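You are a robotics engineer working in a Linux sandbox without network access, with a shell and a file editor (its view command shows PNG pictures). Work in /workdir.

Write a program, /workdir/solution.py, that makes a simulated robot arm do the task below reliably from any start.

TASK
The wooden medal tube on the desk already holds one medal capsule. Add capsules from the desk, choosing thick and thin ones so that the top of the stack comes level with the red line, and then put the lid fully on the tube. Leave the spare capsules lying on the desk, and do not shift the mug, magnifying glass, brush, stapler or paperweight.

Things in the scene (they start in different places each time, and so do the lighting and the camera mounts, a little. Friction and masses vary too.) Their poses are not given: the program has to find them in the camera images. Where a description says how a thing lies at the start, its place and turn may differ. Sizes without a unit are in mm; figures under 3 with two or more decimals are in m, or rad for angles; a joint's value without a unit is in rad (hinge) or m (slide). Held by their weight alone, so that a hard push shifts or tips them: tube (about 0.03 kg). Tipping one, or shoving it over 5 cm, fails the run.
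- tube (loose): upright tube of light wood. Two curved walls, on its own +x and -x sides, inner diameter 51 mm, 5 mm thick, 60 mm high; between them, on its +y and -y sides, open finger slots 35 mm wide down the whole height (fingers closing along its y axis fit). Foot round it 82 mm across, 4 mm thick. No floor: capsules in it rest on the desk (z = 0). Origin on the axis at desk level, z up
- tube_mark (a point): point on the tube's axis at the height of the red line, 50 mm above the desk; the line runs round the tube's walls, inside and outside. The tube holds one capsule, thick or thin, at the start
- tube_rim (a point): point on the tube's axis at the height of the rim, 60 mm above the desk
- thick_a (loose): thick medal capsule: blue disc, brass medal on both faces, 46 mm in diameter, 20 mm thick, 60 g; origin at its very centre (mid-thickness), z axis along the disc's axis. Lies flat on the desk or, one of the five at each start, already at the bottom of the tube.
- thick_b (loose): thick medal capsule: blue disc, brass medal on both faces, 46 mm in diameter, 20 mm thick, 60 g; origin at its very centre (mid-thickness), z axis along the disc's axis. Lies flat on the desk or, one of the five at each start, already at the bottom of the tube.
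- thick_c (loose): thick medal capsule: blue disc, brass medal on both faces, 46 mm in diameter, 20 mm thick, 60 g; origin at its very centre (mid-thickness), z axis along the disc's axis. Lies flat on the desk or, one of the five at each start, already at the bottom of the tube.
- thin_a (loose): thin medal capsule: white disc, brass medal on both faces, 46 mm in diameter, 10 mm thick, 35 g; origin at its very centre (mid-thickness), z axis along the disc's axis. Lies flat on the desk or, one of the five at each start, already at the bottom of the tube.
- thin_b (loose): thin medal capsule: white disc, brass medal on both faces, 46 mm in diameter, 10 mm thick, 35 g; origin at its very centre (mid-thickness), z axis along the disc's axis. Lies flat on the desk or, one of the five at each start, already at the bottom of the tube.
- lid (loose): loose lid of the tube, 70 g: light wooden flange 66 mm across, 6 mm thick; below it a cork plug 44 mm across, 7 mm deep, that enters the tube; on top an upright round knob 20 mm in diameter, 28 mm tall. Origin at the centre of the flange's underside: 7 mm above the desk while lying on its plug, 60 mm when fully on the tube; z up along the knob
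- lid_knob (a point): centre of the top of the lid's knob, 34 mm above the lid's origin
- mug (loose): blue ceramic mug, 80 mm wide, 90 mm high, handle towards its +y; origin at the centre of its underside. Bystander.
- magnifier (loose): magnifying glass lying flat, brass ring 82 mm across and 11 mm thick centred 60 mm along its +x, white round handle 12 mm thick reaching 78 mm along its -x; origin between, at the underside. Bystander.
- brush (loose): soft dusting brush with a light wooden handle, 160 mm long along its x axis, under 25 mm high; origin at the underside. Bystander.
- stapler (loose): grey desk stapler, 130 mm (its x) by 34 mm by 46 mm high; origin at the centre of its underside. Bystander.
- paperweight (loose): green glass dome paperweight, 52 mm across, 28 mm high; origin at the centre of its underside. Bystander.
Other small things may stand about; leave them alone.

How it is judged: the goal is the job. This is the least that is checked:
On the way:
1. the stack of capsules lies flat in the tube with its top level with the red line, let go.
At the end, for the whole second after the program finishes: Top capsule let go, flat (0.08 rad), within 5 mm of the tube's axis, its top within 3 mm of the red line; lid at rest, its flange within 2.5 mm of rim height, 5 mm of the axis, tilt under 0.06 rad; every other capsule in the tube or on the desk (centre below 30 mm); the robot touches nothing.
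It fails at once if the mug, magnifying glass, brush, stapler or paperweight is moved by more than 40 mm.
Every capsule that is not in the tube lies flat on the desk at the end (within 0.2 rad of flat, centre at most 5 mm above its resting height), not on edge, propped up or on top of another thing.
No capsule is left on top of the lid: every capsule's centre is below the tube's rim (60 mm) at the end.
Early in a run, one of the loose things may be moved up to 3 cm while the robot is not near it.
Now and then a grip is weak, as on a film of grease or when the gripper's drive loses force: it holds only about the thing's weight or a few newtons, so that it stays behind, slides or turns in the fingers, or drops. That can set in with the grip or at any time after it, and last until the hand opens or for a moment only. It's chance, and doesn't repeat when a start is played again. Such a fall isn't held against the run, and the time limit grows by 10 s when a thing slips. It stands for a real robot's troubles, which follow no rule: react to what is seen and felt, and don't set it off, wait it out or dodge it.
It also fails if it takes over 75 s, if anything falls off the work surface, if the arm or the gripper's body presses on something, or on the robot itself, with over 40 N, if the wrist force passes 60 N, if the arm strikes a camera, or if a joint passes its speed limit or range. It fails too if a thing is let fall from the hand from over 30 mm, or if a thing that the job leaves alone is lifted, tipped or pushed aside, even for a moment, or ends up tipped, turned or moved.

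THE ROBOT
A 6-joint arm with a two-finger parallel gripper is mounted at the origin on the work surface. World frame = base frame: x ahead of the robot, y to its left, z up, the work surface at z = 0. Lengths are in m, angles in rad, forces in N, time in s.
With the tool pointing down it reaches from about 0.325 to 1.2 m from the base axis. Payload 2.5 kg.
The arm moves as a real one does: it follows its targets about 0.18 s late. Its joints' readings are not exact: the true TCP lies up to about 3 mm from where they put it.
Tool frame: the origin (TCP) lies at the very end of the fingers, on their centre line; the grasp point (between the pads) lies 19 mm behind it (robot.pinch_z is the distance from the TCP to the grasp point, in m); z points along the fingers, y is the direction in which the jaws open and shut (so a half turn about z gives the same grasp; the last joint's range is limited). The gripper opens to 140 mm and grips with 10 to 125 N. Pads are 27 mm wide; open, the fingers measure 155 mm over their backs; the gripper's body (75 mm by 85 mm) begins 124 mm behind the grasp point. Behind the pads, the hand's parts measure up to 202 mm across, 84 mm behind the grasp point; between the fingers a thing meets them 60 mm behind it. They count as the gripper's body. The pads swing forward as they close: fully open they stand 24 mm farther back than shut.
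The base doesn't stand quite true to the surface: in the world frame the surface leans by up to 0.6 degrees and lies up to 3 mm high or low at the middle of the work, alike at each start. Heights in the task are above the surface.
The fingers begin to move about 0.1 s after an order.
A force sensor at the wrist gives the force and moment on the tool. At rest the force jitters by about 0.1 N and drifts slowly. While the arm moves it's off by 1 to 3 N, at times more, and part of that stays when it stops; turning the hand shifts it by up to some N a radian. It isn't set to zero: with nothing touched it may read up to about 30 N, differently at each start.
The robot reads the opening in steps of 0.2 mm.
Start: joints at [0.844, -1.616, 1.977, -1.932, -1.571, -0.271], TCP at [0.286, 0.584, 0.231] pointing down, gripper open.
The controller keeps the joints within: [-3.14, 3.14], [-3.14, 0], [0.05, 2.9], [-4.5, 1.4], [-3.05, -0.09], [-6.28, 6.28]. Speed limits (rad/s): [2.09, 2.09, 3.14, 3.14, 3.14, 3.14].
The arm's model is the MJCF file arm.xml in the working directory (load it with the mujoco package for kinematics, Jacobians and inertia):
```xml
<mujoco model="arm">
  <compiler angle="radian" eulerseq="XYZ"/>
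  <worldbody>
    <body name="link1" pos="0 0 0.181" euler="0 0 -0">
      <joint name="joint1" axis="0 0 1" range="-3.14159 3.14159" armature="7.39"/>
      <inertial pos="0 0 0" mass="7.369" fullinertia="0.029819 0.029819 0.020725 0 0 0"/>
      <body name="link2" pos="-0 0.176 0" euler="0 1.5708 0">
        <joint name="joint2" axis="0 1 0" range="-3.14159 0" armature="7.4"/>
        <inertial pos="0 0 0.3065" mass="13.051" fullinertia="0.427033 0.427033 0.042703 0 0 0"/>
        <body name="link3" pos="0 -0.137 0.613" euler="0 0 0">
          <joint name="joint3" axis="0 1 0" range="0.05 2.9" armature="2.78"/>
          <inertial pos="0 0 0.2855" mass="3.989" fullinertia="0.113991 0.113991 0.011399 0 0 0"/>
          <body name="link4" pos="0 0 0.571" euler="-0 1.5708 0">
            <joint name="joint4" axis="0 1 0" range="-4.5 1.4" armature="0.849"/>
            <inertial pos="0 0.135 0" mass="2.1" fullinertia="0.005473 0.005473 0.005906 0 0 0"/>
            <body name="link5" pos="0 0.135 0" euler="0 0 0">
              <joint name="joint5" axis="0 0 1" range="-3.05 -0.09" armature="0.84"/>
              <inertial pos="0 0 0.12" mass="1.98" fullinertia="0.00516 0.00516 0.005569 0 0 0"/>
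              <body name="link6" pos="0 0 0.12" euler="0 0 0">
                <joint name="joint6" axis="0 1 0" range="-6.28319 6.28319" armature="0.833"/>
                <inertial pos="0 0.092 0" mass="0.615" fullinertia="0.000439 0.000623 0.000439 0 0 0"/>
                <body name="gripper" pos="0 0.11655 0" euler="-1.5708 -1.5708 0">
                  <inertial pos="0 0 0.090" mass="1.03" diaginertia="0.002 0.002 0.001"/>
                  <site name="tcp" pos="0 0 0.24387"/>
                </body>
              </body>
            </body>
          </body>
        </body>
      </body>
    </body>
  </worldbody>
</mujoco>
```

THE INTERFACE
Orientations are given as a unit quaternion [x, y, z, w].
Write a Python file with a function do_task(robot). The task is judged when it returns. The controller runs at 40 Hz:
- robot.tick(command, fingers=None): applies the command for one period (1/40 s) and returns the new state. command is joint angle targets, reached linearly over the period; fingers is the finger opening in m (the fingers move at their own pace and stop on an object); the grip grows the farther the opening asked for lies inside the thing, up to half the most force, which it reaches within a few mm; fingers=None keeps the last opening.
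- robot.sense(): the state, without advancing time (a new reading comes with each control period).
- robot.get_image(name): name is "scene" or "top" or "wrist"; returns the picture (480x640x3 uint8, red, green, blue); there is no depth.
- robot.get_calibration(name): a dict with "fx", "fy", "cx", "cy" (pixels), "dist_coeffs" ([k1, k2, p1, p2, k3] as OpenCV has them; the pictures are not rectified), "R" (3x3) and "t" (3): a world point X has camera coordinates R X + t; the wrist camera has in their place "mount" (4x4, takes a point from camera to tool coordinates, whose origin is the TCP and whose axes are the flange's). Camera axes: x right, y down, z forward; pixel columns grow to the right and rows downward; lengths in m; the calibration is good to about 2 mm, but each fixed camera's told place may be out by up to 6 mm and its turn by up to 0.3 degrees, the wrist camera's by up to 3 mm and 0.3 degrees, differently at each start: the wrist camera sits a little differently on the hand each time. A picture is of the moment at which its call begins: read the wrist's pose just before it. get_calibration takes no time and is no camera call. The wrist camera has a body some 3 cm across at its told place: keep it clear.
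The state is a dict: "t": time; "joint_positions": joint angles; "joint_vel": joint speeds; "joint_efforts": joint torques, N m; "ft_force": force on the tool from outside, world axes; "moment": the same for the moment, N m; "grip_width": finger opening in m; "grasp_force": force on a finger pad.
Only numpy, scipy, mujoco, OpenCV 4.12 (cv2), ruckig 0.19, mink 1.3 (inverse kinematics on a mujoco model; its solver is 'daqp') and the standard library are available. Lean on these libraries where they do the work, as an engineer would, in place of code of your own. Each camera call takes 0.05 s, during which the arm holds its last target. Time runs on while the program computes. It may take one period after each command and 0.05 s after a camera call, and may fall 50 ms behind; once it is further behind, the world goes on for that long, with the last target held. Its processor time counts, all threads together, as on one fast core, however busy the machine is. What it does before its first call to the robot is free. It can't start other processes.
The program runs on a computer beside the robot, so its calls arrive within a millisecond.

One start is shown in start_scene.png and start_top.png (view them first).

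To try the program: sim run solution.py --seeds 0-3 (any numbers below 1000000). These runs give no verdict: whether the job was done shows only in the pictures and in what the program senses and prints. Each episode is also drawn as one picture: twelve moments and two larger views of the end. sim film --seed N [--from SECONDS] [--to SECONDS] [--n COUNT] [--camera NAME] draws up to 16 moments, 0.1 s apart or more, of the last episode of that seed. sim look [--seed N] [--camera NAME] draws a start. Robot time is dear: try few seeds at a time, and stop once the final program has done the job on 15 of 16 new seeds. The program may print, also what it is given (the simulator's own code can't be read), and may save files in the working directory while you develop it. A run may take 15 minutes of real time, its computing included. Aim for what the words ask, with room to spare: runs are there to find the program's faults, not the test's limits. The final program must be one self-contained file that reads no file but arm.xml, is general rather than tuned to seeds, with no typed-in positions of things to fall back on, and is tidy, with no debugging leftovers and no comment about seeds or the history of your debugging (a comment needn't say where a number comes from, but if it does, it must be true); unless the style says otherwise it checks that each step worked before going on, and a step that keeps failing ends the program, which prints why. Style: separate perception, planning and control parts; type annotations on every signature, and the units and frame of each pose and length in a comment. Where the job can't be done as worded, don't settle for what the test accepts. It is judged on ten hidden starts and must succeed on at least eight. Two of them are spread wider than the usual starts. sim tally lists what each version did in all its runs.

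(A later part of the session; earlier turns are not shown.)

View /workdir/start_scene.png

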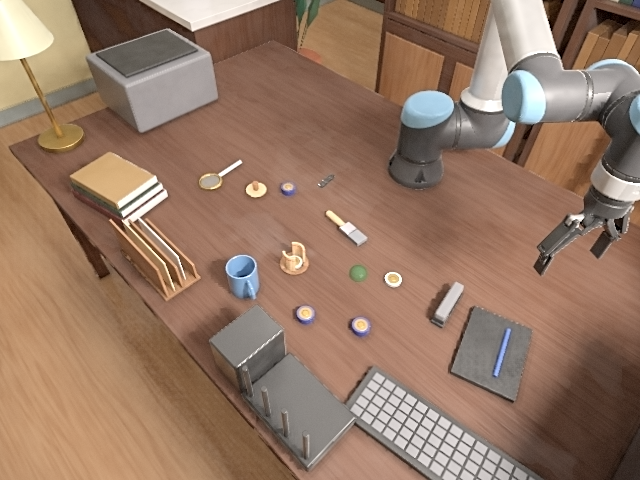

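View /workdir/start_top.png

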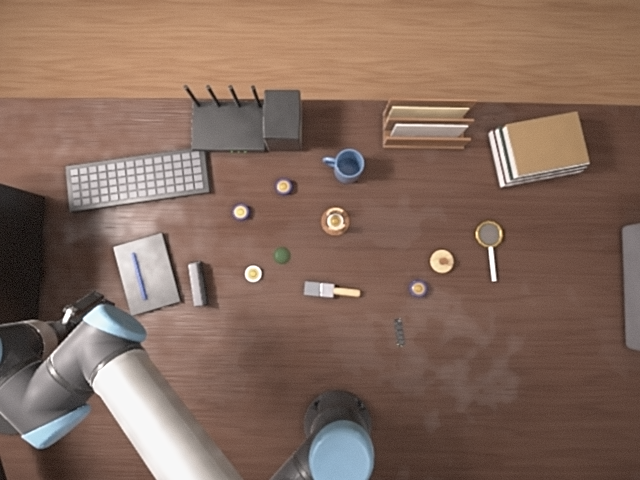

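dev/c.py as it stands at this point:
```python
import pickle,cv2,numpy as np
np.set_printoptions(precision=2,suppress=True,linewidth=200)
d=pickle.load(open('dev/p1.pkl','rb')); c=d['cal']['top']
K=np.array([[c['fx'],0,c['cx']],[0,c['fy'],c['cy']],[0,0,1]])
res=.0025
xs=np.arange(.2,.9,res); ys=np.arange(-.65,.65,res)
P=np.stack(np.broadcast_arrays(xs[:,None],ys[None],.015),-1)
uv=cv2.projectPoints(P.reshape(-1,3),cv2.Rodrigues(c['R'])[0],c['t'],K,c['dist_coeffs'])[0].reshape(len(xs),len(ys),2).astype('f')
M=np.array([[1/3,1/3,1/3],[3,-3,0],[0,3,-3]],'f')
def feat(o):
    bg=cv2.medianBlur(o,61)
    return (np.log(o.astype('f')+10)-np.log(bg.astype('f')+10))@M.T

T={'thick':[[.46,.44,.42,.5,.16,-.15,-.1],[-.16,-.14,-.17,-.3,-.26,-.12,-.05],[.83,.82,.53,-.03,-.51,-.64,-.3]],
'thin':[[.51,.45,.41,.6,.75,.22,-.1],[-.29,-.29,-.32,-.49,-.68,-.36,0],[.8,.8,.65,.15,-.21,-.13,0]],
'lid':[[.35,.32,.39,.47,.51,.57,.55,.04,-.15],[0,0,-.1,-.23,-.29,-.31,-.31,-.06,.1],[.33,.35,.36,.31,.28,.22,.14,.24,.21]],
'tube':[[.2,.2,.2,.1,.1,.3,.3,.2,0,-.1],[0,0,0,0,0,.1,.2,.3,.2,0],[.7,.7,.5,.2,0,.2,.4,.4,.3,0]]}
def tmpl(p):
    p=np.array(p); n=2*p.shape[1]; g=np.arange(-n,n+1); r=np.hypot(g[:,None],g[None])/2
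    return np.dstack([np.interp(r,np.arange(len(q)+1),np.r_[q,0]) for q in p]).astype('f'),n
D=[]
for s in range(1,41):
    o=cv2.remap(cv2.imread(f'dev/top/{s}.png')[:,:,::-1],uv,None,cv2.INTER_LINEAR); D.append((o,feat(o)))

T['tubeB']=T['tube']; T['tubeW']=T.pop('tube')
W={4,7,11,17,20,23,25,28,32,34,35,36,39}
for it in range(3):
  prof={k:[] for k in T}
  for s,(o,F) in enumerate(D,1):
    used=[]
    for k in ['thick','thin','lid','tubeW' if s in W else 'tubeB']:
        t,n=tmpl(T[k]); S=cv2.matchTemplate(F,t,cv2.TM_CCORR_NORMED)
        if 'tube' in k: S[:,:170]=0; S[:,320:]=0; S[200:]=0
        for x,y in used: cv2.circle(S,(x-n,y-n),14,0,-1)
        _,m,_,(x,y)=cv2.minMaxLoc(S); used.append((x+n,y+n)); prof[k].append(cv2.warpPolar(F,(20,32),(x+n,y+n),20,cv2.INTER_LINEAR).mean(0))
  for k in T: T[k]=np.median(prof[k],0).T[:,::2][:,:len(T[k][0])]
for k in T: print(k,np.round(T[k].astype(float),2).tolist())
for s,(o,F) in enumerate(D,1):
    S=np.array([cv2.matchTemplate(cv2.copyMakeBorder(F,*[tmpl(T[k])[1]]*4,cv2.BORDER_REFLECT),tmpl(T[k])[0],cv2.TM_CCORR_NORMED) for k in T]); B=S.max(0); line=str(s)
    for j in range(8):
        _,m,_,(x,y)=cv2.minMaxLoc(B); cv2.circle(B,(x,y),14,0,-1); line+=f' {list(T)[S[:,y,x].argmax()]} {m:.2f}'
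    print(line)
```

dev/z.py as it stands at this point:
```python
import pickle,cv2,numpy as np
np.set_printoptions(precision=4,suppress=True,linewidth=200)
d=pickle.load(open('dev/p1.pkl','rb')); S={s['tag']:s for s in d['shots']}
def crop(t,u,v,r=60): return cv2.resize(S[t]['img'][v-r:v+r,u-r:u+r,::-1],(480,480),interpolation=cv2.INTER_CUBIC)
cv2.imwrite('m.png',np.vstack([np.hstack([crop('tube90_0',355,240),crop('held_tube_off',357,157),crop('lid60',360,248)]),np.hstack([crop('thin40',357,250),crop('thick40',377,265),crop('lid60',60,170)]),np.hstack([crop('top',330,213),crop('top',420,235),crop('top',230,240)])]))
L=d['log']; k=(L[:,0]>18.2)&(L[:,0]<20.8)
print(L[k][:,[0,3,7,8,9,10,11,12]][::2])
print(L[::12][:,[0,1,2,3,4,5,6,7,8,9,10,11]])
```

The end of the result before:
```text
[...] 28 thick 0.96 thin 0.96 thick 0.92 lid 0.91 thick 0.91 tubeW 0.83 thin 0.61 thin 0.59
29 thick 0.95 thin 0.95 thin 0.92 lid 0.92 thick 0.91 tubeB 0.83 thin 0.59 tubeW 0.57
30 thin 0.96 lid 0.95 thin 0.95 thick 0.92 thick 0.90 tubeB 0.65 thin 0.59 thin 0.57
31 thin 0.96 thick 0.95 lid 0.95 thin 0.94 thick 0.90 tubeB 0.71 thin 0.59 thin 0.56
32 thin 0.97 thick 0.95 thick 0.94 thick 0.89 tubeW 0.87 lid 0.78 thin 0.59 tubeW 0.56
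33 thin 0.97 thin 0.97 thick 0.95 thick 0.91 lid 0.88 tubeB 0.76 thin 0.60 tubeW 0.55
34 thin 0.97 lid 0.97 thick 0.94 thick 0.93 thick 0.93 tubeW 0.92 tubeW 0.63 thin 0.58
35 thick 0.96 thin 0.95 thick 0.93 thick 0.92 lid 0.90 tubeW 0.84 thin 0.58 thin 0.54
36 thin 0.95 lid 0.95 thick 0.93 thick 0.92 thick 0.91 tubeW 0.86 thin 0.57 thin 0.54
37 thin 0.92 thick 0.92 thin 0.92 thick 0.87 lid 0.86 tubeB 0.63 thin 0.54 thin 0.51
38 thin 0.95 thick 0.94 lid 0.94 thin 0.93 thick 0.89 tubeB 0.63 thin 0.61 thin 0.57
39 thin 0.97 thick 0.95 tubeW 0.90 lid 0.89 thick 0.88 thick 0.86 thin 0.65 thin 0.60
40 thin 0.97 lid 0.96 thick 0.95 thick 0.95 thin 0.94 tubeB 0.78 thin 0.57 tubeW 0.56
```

```bash
cd /workdir; cat > dev/a_head.py <<'E'
"""Fill the medal tube to its red line and put the lid on.

Lengths are in m, angles in rad, forces in N and times in s. Positions are in the world
(base) frame unless a comment says otherwise. A "pose" is [x, y, z, yaw] of the TCP with the
tool pointing down; yaw is the heading of the tool's x axis, and the jaws close across it.
"""
from __future__ import annotations

from dataclasses import dataclass
from typing import Any, Callable, Optional

import cv2
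import mink
import mujoco
import numpy as np
from ruckig import ControlInterface, InputParameter, Ruckig, Synchronization, Trajectory
from scipy.ndimage import gaussian_filter1d
from scipy.optimize import least_squares

Array = np.ndarray
cv2.setNumThreads(1)

# Sizes of the things (m); heights are above the desk.
THICKNESS = {"thick": 0.020, "thin": 0.010}
CAPSULE_RADIUS = 0.023
MEDAL_RADIUS = 0.017
MARK_HEIGHT = 0.050
RIM_HEIGHT = 0.060
RIM_RADIUS = 0.0305  # outside of the walls
WALL_HALF_ANGLE = 0.81  # rad, either side of the tube's x axis
FLANGE_RADIUS = 0.033
FLANGE_THICKNESS = 0.006
PLUG_DEPTH = 0.007
KNOB_RADIUS = 0.010
KNOB_HEIGHT = 0.028
LID_THICKNESS = FLANGE_THICKNESS + PLUG_DEPTH


class StepFailed(Exception):
    """A step did not work; the message says why."""


class GripLost(StepFailed):
    """The thing is no longer in the fingers."""


E
cat > dev/b_perc.py <<'E'
# ------------------------------------------------------------------------------------------
# Perception
# ------------------------------------------------------------------------------------------

MAP_STEP = 0.0025  # m per cell of the coarse desk maps
# Rows turn log RGB into brightness, red against green, and green against blue.
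OPPONENT = np.array([[1 / 3, 1 / 3, 1 / 3], [3, -3, 0], [0, 3, -3]], np.float32)
# Each thing's contrast with the desk in those three channels, every 5 mm out from its centre.
PROFILES = {
    "thick": [[.48, .45, .44, .53, .16, -.15, -.16],
              [-.19, -.16, -.18, -.31, -.27, -.12, -.05],
              [.83, .81, .54, -.03, -.51, -.64, -.31]],
    "thin": [[.48, .44, .40, .59, .75, .24, -.20],
             [-.28, -.28, -.31, -.49, -.68, -.37, -.02],
             [.80, .81, .65, .15, -.21, -.15, -.01]],
    "lid": [[.36, .30, .37, .48, .53, .57, .56, .02, -.24],
            [.03, .02, -.11, -.26, -.32, -.36, -.36, -.06, .11],
            [.32, .36, .36, .30, .28, .22, .14, .26, .21]],
    "tube": [[.43, .38, .28, .35, .15, .15, .30, .27, .09, -.15],
             [-.17, -.15, -.12, -.24, -.16, -.10, -.07, -.02, .04, .13],
             [.76, .75, .63, .16, -.08, -.08, .11, .18, .19, .17]],
}
BRASS_WEIGHTS = np.array([1.0, 0.0, -1.0])  # RGB mix that is high on the medal
WOOD_WEIGHTS = np.array([0.0, 1.0, 0.0])  # RGB mix that is high on light wood


@dataclass
class View:
    """A picture and the camera that took it."""

    image: Array
    matrix: Array  # 3x3 intrinsics, pixels
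    distortion: Array
    rotation: Array  # world to camera axes
    eye: Array  # camera centre, world, m

    def rectify(self, centre: Array, half_size: tuple[float, float], step: float) -> Array:
        """Resample on the level plane through centre (world, m): rows along x, columns along y."""
        rows, cols = (round(half / step) for half in half_size)
        corner = centre - [rows * step, cols * step, 0] - self.eye
        to_camera = self.rotation @ np.column_stack([[0, step, 0], [step, 0, 0], corner])
        maps = cv2.initUndistortRectifyMap(
            self.matrix, self.distortion, None, np.linalg.inv(to_camera),
            (2 * cols + 1, 2 * rows + 1), cv2.CV_32FC1)
        return cv2.remap(self.image, *maps, cv2.INTER_LINEAR, borderMode=cv2.BORDER_REPLICATE)

    def sample_rings(self, centre: Array, radii: Array, angles: Array) -> Array:
        """RGB on level rings (radii in m) round centre (world, m); shape (angles, radii, 3)."""
        points = centre + heading(angles)[:, None] * radii[:, None]
        pixels = cv2.projectPoints(
            (points.reshape(-1, 3) - self.eye) @ self.rotation.T, np.zeros(3), np.zeros(3),
            self.matrix, self.distortion)[0].reshape(len(angles), len(radii), 2)
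        return cv2.remap(self.image.astype(np.float32), pixels.astype(np.float32), None,
                         cv2.INTER_CUBIC)

    def at_height(self, point: Array, z: float) -> Array:
        """The point at height z on the sight line through point (both world, m)."""
        return self.eye + (point - self.eye) * (z - self.eye[2]) / (point[2] - self.eye[2])


def heading(angle: Array | float) -> Array:
    """Level unit vector(s) at the angle(s) from the world's x axis."""
    return np.stack([np.cos(angle), np.sin(angle), np.zeros_like(angle)], axis=-1)


class DeskMap:
    """Coarse overhead map of how each spot differs from the bare desk round it."""

    def __init__(self, view: View, centre: Array, half_size: tuple[float, float]) -> None:
        """centre: middle of the map, world, m; half_size: its reach along x and y, m."""
        colour = view.rectify(centre, half_size, MAP_STEP)
        desk = cv2.medianBlur(colour, 61)
        self.contrast = np.log((colour + np.float32(10)) / (desk + np.float32(10))) @ OPPONENT.T
        rows, cols = np.indices(colour.shape[:2])
        cells = np.dstack([rows - rows.mean(), cols - cols.mean(), np.zeros(rows.shape)])
        self.points = centre + cells * MAP_STEP  # world, m

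    def distance_to(self, point: Array) -> Array:
        """Each cell's level distance (m) from point (world, m)."""
        return np.linalg.norm(self.points[..., :2] - point[:2], axis=-1)

    def likeness(self, kind: str) -> Array:
        """How much each cell looks like the centre of a thing of this kind, up to 1."""
        reach = 2 * len(PROFILES[kind][0])
        rows, cols = np.mgrid[-reach:reach + 1, -reach:reach + 1]
        radius = np.hypot(rows, cols) * MAP_STEP
        template = np.dstack([np.interp(radius, 0.005 * np.arange(len(row) + 1), [*row, 0])
                              for row in PROFILES[kind]])
        templates = [template]
        if kind == "tube":
            wall = np.exp(-((radius - 0.028) / 0.005) ** 2)[..., None] * [0.3, -0.15, 0.1]
            angle = np.arctan2(cols, rows)[..., None]
            templates = [template + wall * np.cos(2 * (angle - yaw))
                         for yaw in np.arange(4) * np.pi / 4]
        padded = cv2.copyMakeBorder(self.contrast, *[reach] * 4, cv2.BORDER_REFLECT)
        return np.max([cv2.matchTemplate(padded, each.astype(np.float32), cv2.TM_CCORR_NORMED)
                       for each in templates], axis=0)

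    def find(self, kind: str, least: float, count: int) -> list[Array]:
        """Places (world, m) of up to count things of this kind, the likeliest first."""
        score = self.likeness(kind)
        if kind == "tube":
            others = np.max([self.likeness(other) for other in ("thick", "thin", "lid")], axis=0)
            others = cv2.dilate(others, np.ones((17, 17), np.uint8))
            score[(others > 0.75) & (others > score + 0.05)] = 0
        places = []
        while len(places) < count and score.max() > least:
            places.append(self.points[np.unravel_index(score.argmax(), score.shape)])
            score[self.distance_to(places[-1]) < 0.035] = 0
        return places

    def clutter(self) -> Array:
        """Per cell, 0 for bare or shaded desk up to 1 for a thing."""
        brightness = self.contrast[..., 0]
        tint = np.linalg.norm(self.contrast[..., 1:], axis=-1)
        oddness = np.max([tint / 0.4, brightness / 0.35, -brightness / 0.8], axis=0)
        return np.clip(2 * cv2.GaussianBlur(oddness, (0, 0), 0.8) - 1, 0, 1)

    def mug(self) -> Array:
        """Mask of the cells covered by something large and blue."""
        blue = (self.contrast[..., 1] + self.contrast[..., 2] < -1.5).astype(np.uint8)
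        return cv2.morphologyEx(blue, cv2.MORPH_OPEN, np.ones((9, 9), np.uint8)) > 0


@dataclass
class Disc:
    """A level circle found in one picture."""

    centre: Array  # world, m; its height follows from its apparent size
    eye: Array  # camera centre, world, m
    ovality: float  # relative difference of its apparent axes; 0 when it lies flat
    long_axis: float  # heading of the longer apparent axis


def peak_positions(values: Array, positions: Array) -> Array:
    """Where each row of values peaks, interpolated between the evenly spaced positions."""
    index = values[:, 1:-1].argmax(axis=1) + 1
    before, peak, after = (values[np.arange(len(values)), index + k] for k in (-1, 0, 1))
    shift = 0.5 * (after - before) / np.maximum(2 * peak - before - after, 1e-6)
    return positions[index] + np.clip(shift, -1, 1) * (positions[1] - positions[0])


def fit_disc(view: View, guess: Array, radius: float, weights: Array, angles: Array,
             oval: bool = True, least_share: float = 0.7) -> Optional[Disc]:
    """Fit the outline of a disc of known radius (m) that is brighter than its ground.

    guess is its rough centre (world, m), weights the RGB mix and angles the headings along
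    which the outline is sought. None if under least_share of those agree with the fit.
    """
    centre, size = guess.copy(), radius
    basis = np.column_stack([np.ones(len(angles)), np.cos(angles), np.sin(angles),
                             oval * np.cos(2 * angles), oval * np.sin(2 * angles)])
    shape = np.zeros(5)
    for span in (0.006, 0.004, 0.003):
        radii = size + np.linspace(-span, span, 33)
        profile = view.sample_rings(centre, radii, angles) @ weights
        fall = -gaussian_filter1d(profile, 0.0004 / (radii[1] - radii[0]), order=1, mode="nearest")
        edge = peak_positions(fall, radii) - size
        edge_mm = 1000 * edge
        start = np.linalg.lstsq(basis, edge_mm, rcond=None)[0]
        fit = least_squares(lambda p: np.r_[basis @ p - edge_mm, 0.01 * p], start,
                            loss="cauchy", f_scale=0.3, max_nfev=15)
        shape = fit.x / 1000
        size += shape[0]
        centre += [shape[1], shape[2], 0]
    share = np.mean(np.abs(basis @ shape - edge) < 0.0006)
    if share < least_share or not 0.7 < size / radius < 1.4:
        return None
    return Disc(view.eye + (centre - view.eye) * radius / size, view.eye,
                2 * np.hypot(*shape[3:]) / size, np.arctan2(shape[4], shape[3]) / 2)


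ALL_ROUND = np.linspace(0, 2 * np.pi, 64, endpoint=False)


def fit_medal(view: View, guess: Array) -> Optional[Disc]:
    """The medal on top of a capsule near guess (world, m)."""
    return fit_disc(view, guess, MEDAL_RADIUS, BRASS_WEIGHTS, ALL_ROUND)


def fit_flange(view: View, guess: Array) -> Optional[Disc]:
    """The upper edge of the lid's flange near guess (world, m)."""
    return fit_disc(view, guess, FLANGE_RADIUS, WOOD_WEIGHTS, ALL_ROUND)


def capsule_kind(view: View, medal: Disc) -> str:
    """Tell a thick (blue) capsule from a thin (white) one by the ring round its medal."""
    ring = view.sample_rings(medal.centre, np.array([0.0195, 0.0205]), ALL_ROUND)
    _, green, blue = np.median(ring, axis=(0, 1))
    return "thick" if blue > 1.15 * green else "thin"


@dataclass
class Tube:
    """The tube as last seen."""

    rim: Array  # centre of the rim, world, m
    yaw: float  # heading of the middle of a wall, within a quarter turn of the world's x axis


def fit_tube(view: View, guess: Array) -> Optional[Tube]:
    """Fit the tops of the two walls near guess (centre of the rim, world, m), seen from above."""
    step = 0.001
    wood = (view.rectify(guess, (0.05, 0.05), step) @ WOOD_WEIGHTS).astype(np.float32)
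    rows, cols = np.mgrid[-36:37, -36:37] * step
    radius, angle = np.hypot(rows, cols), np.arctan2(cols, rows)
    band = np.abs(radius - (RIM_RADIUS - 0.0025))
    matches = []
    for yaw in np.linspace(0, np.pi, 18, endpoint=False):
        wall = (band < 0.0025) & (np.abs(np.cos(angle - yaw)) > np.cos(WALL_HALF_ANGLE))
        beside = (band < 0.0055) & ~wall
        template = (wall / wall.sum() - beside / beside.sum()).astype(np.float32)
        _, score, _, (col, row) = cv2.minMaxLoc(cv2.matchTemplate(wood, template, cv2.TM_CCORR))
        matches.append((score, yaw, row, col))
    score, yaw, row, col = max(matches)
    if score < 0.15 * np.median(wood):
        return None
    centre = guess + np.array([row - 14, col - 14, 0]) * step
    along_wall = np.linspace(-0.85, 0.85, 32) * WALL_HALF_ANGLE
    around_end = np.linspace(-0.25, 0.25, 51)
    for _ in range(2):
        disc = fit_disc(view, centre, RIM_RADIUS, WOOD_WEIGHTS,
                        yaw + np.r_[along_wall, np.pi + along_wall], oval=False)
        if disc is None:
            return None
        centre = disc.centre
        turns = []
        for wall_yaw in (yaw, yaw + np.pi):
            for side in (1, -1):
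                angles = wall_yaw + side * (WALL_HALF_ANGLE + around_end)
                ring = view.sample_rings(centre, RIM_RADIUS - np.array([0.001, 0.002]), angles)
                fall = -gaussian_filter1d(ring.mean(axis=1) @ WOOD_WEIGHTS, 2, order=1,
                                          mode="nearest")
                turns.append(side * peak_positions(fall[None], around_end)[0])
        yaw += np.median(turns)
    return Tube(centre, (yaw + np.pi / 2) % np.pi - np.pi / 2)


def triangulate(first: Disc, second: Disc) -> Array:
    """The centre (world, m) of a disc seen from two places."""
    rays = np.column_stack([first.centre - first.eye, second.eye - second.centre])
    reach = np.linalg.lstsq(rays, second.eye - first.eye, rcond=None)[0]
    return second.eye - rays[:, 1] * reach[1]


E
cat > dev/t1.py <<'E'
import pickle,time,sys,types
m=types.ModuleType('s'); sys.modules['s']=m
exec(open('dev/a_head.py').read()+open('dev/b_perc.py').read(),m.__dict__); globals().update({k:v for k,v in m.__dict__.items() if k[0]!='_'})
np.set_printoptions(precision=2,suppress=True,linewidth=200)
d=pickle.load(open('dev/p1.pkl','rb')); S={s['tag']:s for s in d['shots']}
def Km(c): return np.array([[c['fx'],0,c['cx']],[0,c['fy'],c['cy']],[0,0,1]])
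def wv(t):
    c=d['cal']['wrist']; T=S[t]['T']@c['mount']; return View(S[t]['img'],Km(c),c['dist_coeffs'],T[:3,:3].T,T[:3,3])
c=d['cal']['top']; out=[]
for s in range(1,41):
    v=View(np.ascontiguousarray(cv2.imread(f'dev/top/{s}.png')[:,:,::-1]),Km(c),c['dist_coeffs'],c['R'],-c['R'].T@c['t'])
    t=time.time();M=DeskMap(v,np.array([.55,0,.015]),(.35,.65)); L=M.likeness('tube'); P=M.find('tube',.3,3)
    print(s,[(p[:2],round(float(L.ravel()[M.distance_to(p).argmin()]),2)) for p in P],time.time()-t)
    o=v.rectify(np.array([.55,0,.015]),(.35,.65),MAP_STEP)[:,:,::-1].copy(); o[...,1]=np.maximum(o[...,1],255*M.clutter()); o[M.mug()]=(255,0,0); o[M.distance_to(P[0])<.01]=(0,0,255); out.append(o[::-1,::-1])
cv2.imwrite('m.png',np.vstack([np.hstack(out[k:k+4]) for k in range(0,20,4)]))
for t,k,g in [('thin120','thin',[.643,.306,.01]),('thin40','thin',[.643,.306,.01]),('thick120','thick',[.539,.42,.02]),('thick40','thick',[.539,.42,.02]),('low','thick',[.539,.42,.02]),('held','thick',[.539,.42,.02]),('lid120','lid',[.54,-.196,.013]),('lid60','lid',[.54,-.196,.013]),('held_tube_off','tube',[.6,.01,.015]),('tube200','tube',[.6,.01,.015])]:
    t0=time.time(); v=wv(t); M=DeskMap(v,np.array(g),(.1,.1)); p=M.find(k,.3,1)[0]
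    if k=='tube':
        r=fit_tube(v,p+[0,0,.045]); print(r and r.rim*1e3, r and r.yaw); p[2]=.02
    D=(fit_flange if k=='lid' else fit_medal)(v,p)
    print(t,M.likeness(k).max(),p*1e3,D and (D.centre*1e3,D.ovality,capsule_kind(v,D)),time.time()-t0); S[t]['D']=D
for a,b in [('thin120','thin40'),('thick120','low'),('held','thick40')]: print(triangulate(S[a]['D'],S[b]['D'])*1e3)
E
python dev/t1.py
```

View /workdir/m.png

```text
1 [(array([ 0.6 , -0.38]), 0.57), (array([0.61, 0.01]), 0.52), (array([ 0.54, -0.17]), 0.41)] 0.34866929054260254
2 [(array([ 0.49, -0.01]), 0.75), (array([ 0.58, -0.45]), 0.57), (array([0.5 , 0.35]), 0.39)] 0.3091573715209961
3 [(array([ 0.58, -0.13]), 0.74), (array([ 0.61, -0.44]), 0.51), (array([0.29, 0.42]), 0.36)] 0.30637383460998535
4 [(array([ 0.66, -0.03]), 0.75), (array([ 0.6 , -0.42]), 0.51), (array([0.67, 0.  ]), 0.38)] 0.30698466300964355
5 [(array([ 0.6 , -0.04]), 0.72), (array([ 0.56, -0.43]), 0.51), (array([0.84, 0.65]), 0.44)] 0.29979658126831055
6 [(array([0.55, 0.03]), 0.75), (array([ 0.56, -0.38]), 0.52), (array([ 0.59, -0.25]), 0.4)] 0.30836033821105957
7 [(array([ 0.52, -0.03]), 0.77), (array([ 0.58, -0.47]), 0.49), (array([ 0.45, -0.31]), 0.4)] 0.31937623023986816
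8 [(array([ 0.5 , -0.02]), 0.78), (array([ 0.51, -0.44]), 0.52), (array([0.89, 0.51]), 0.35)] 0.3090226650238037
9 [(array([0.59, 0.01]), 0.73), (array([ 0.59, -0.41]), 0.51), (array([0.85, 0.59]), 0.38)] 0.313201904296875
10 [(array([ 0.67, -0.06]), 0.79), (array([ 0.55, -0.45]), 0.57), (array([ 0.65, -0.04]), 0.41)] 0.30121350288391113
11 [(array([ 0.47, -0.1 ]), 0.81), (array([ 0.59, -0.46]), 0.53), (array([ 0.52, -0.33]), 0.41)] 0.30806660652160645
12 [(array([0.48, 0.02]), 0.65), (array([ 0.56, -0.45]), 0.53), (array([ 0.56, -0.14]), 0.38)] 0.31343531608581543
13 [(array([0.47, 0.15]), 0.71), (array([ 0.53, -0.44]), 0.54), (array([ 0.57, -0.21]), 0.4)] 0.30884814262390137
14 [(array([0.5, 0.1]), 0.57), (array([ 0.58, -0.39]), 0.54), (array([ 0.48, -0.23]), 0.41)] 0.3177793025970459
15 [(array([ 0.53, -0.07]), 0.8), (array([ 0.58, -0.43]), 0.53), (array([ 0.45, -0.29]), 0.4)] 0.3119378089904785
16 [(array([ 0.63, -0.11]), 0.67), (array([ 0.59, -0.57]), 0.48), (array([0.9 , 0.65]), 0.38)] 0.3297262191772461
17 [(array([ 0.55, -0.02]), 0.81), (array([ 0.56, -0.46]), 0.57), (array([0.53, 0.36]), 0.38)] 0.3058464527130127
18 [(array([0.55, 0.08]), 0.77), (array([ 0.58, -0.48]), 0.55), (array([0.9 , 0.54]), 0.37)] 0.3139777183532715
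19 [(array([ 0.55, -0.02]), 0.77), (array([ 0.54, -0.42]), 0.55), (array([0.58, 0.45]), 0.42)] 0.3172628879547119
20 [(array([0.61, 0.11]), 0.78), (array([ 0.58, -0.38]), 0.57), (array([0.47, 0.31]), 0.42)] 0.3177058696746826
21 [(array([ 0.44, -0.04]), 0.78), (array([ 0.58, -0.39]), 0.52), (array([ 0.45, -0.29]), 0.38)] 0.3083486557006836
22 [(array([ 0.54, -0.01]), 0.75), (array([ 0.56, -0.48]), 0.55), (array([ 0.53, -0.11]), 0.38)] 0.3085644245147705
23 [(array([0.63, 0.02]), 0.8), (array([ 0.57, -0.46]), 0.53), (array([ 0.6 , -0.31]), 0.42)] 0.31291794776916504
24 [(array([ 0.59, -0.01]), 0.77), (array([ 0.54, -0.49]), 0.52), (array([ 0.39, -0.12]), 0.4)] 0.3173646926879883
25 [(array([0.59, 0.  ]), 0.78), (array([ 0.53, -0.41]), 0.49), (array([0.9 , 0.49]), 0.45)] 0.30657076835632324
26 [(array([0.52, 0.06]), 0.73), (array([ 0.58, -0.41]), 0.56), (array([ 0.59, -0.11]), 0.43)] 0.29978036880493164
27 [(array([ 0.55, -0.14]), 0.77), (array([ 0.56, -0.45]), 0.58), (array([ 0.53, -0.24]), 0.39)] 0.29450225830078125
28 [(array([ 0.64, -0.04]), 0.77), (array([ 0.6 , -0.43]), 0.54), (array([ 0.9 , -0.17]), 0.4)] 0.30535435676574707
29 [(array([ 0.48, -0.1 ]), 0.83), (array([ 0.56, -0.46]), 0.56), (array([ 0.59, -0.29]), 0.41)] 0.299426794052124
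30 [(array([ 0.6 , -0.01]), 0.64), (array([ 0.58, -0.41]), 0.5), (array([ 0.47, -0.24]), 0.39)] 0.30368709564208984
31 [(array([0.54, 0.02]), 0.74), (array([ 0.56, -0.41]), 0.51), (array([ 0.52, -0.12]), 0.4)] 0.3007547855377197
32 [(array([0.59, 0.1 ]), 0.79), (array([ 0.65, -0.41]), 0.53), (array([0.27, 0.36]), 0.37)] 0.30419921875
33 [(array([ 0.52, -0.02]), 0.74), (array([ 0.59, -0.45]), 0.53), (array([ 0.64, -0.14]), 0.43)] 0.3150172233581543
34 [(array([ 0.49, -0.  ]), 0.86), (array([ 0.54, -0.43]), 0.6), (array([ 0.36, -0.23]), 0.42)] 0.31188488006591797
35 [(array([ 0.58, -0.07]), 0.78), (array([ 0.6 , -0.47]), 0.46), (array([0.55, 0.29]), 0.38)] 0.3202173709869385
36 [(array([ 0.63, -0.39]), 0.46), (array([ 0.48, -0.05]), 0.4), (array([ 0.51, -0.08]), 0.36)] 0.31214237213134766
37 [(array([0.55, 0.1 ]), 0.67), (array([ 0.58, -0.41]), 0.46), (array([ 0.46, -0.18]), 0.37)] 0.30261754989624023
38 [(array([0.49, 0.03]), 0.62), (array([ 0.57, -0.44]), 0.54), (array([ 0.42, -0.23]), 0.42)] 0.31702232360839844
39 [(array([0.48, 0.06]), 0.83), (array([ 0.52, -0.38]), 0.55), (array([0.49, 0.1 ]), 0.39)] 0.31807374954223633
40 [(array([0.58, 0.07]), 0.78), (array([ 0.57, -0.45]), 0.53), (array([ 0.47, -0.24]), 0.38)] 0.3176417350769043
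thin120 0.80229974 [653.  298.5  10. ] (array([651.81, 298.47,  13.06]), np.float64(0.009332313405834137), 'thin') 0.021167278289794922
thin40 0.77222425 [653.  298.5  10. ] (array([651.75, 298.42,  13.01]), np.float64(0.003909203993241716), 'thin') 0.014613151550292969
thick120 0.7592318 [539. 400.  20.] (array([537.73, 399.48,  20.62]), np.float64(0.01943629535712992), 'thick') 0.01443338394165039
thick40 0.6903546 [539. 400.  20.] (array([537.85, 399.5 ,  21.3 ]), np.float64(0.015447233394424545), 'thick') 0.014489173889160156
low 0.62441665 [539. 400.  20.] (array([538.81, 399.99,  20.81]), np.float64(0.008503036452695619), 'thick') 0.018329381942749023
held 0.7240787 [539. 400.  20.] (array([538.64, 399.93,  20.02]), np.float64(0.04178099768180144), 'thick') 0.018163204193115234
lid120 0.840942 [ 547.5 -208.5   13. ] (array([ 546.53, -207.84,   14.92]), np.float64(0.007541265368044642), 'thin') 0.01581287384033203
lid60 0.8272241 [ 547.5 -208.5   13. ] (array([ 546.34, -207.74,   14.63]), np.float64(0.008685435515518184), 'thin') 0.014627456665039062
[607.84   2.05  63.4 ] 0.5377685312621008
held_tube_off 0.45180285 [610.   0.  20.] (array([607.93,   2.66,  30.61]), np.float64(0.004789401748673667), 'thick') 0.07130646705627441
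[615.69   5.92  91.77] 0.5871106195569147
tube200 0.52149403 [607.5   0.   20. ] (array([608.69,   1.69,  22.84]), np.float64(0.024627253937502553), 'thick') 0.0801692008972168
[651.99 298.54  13.99]
[535.62 398.05  11.04]
[543.82 403.11  41.03]
```

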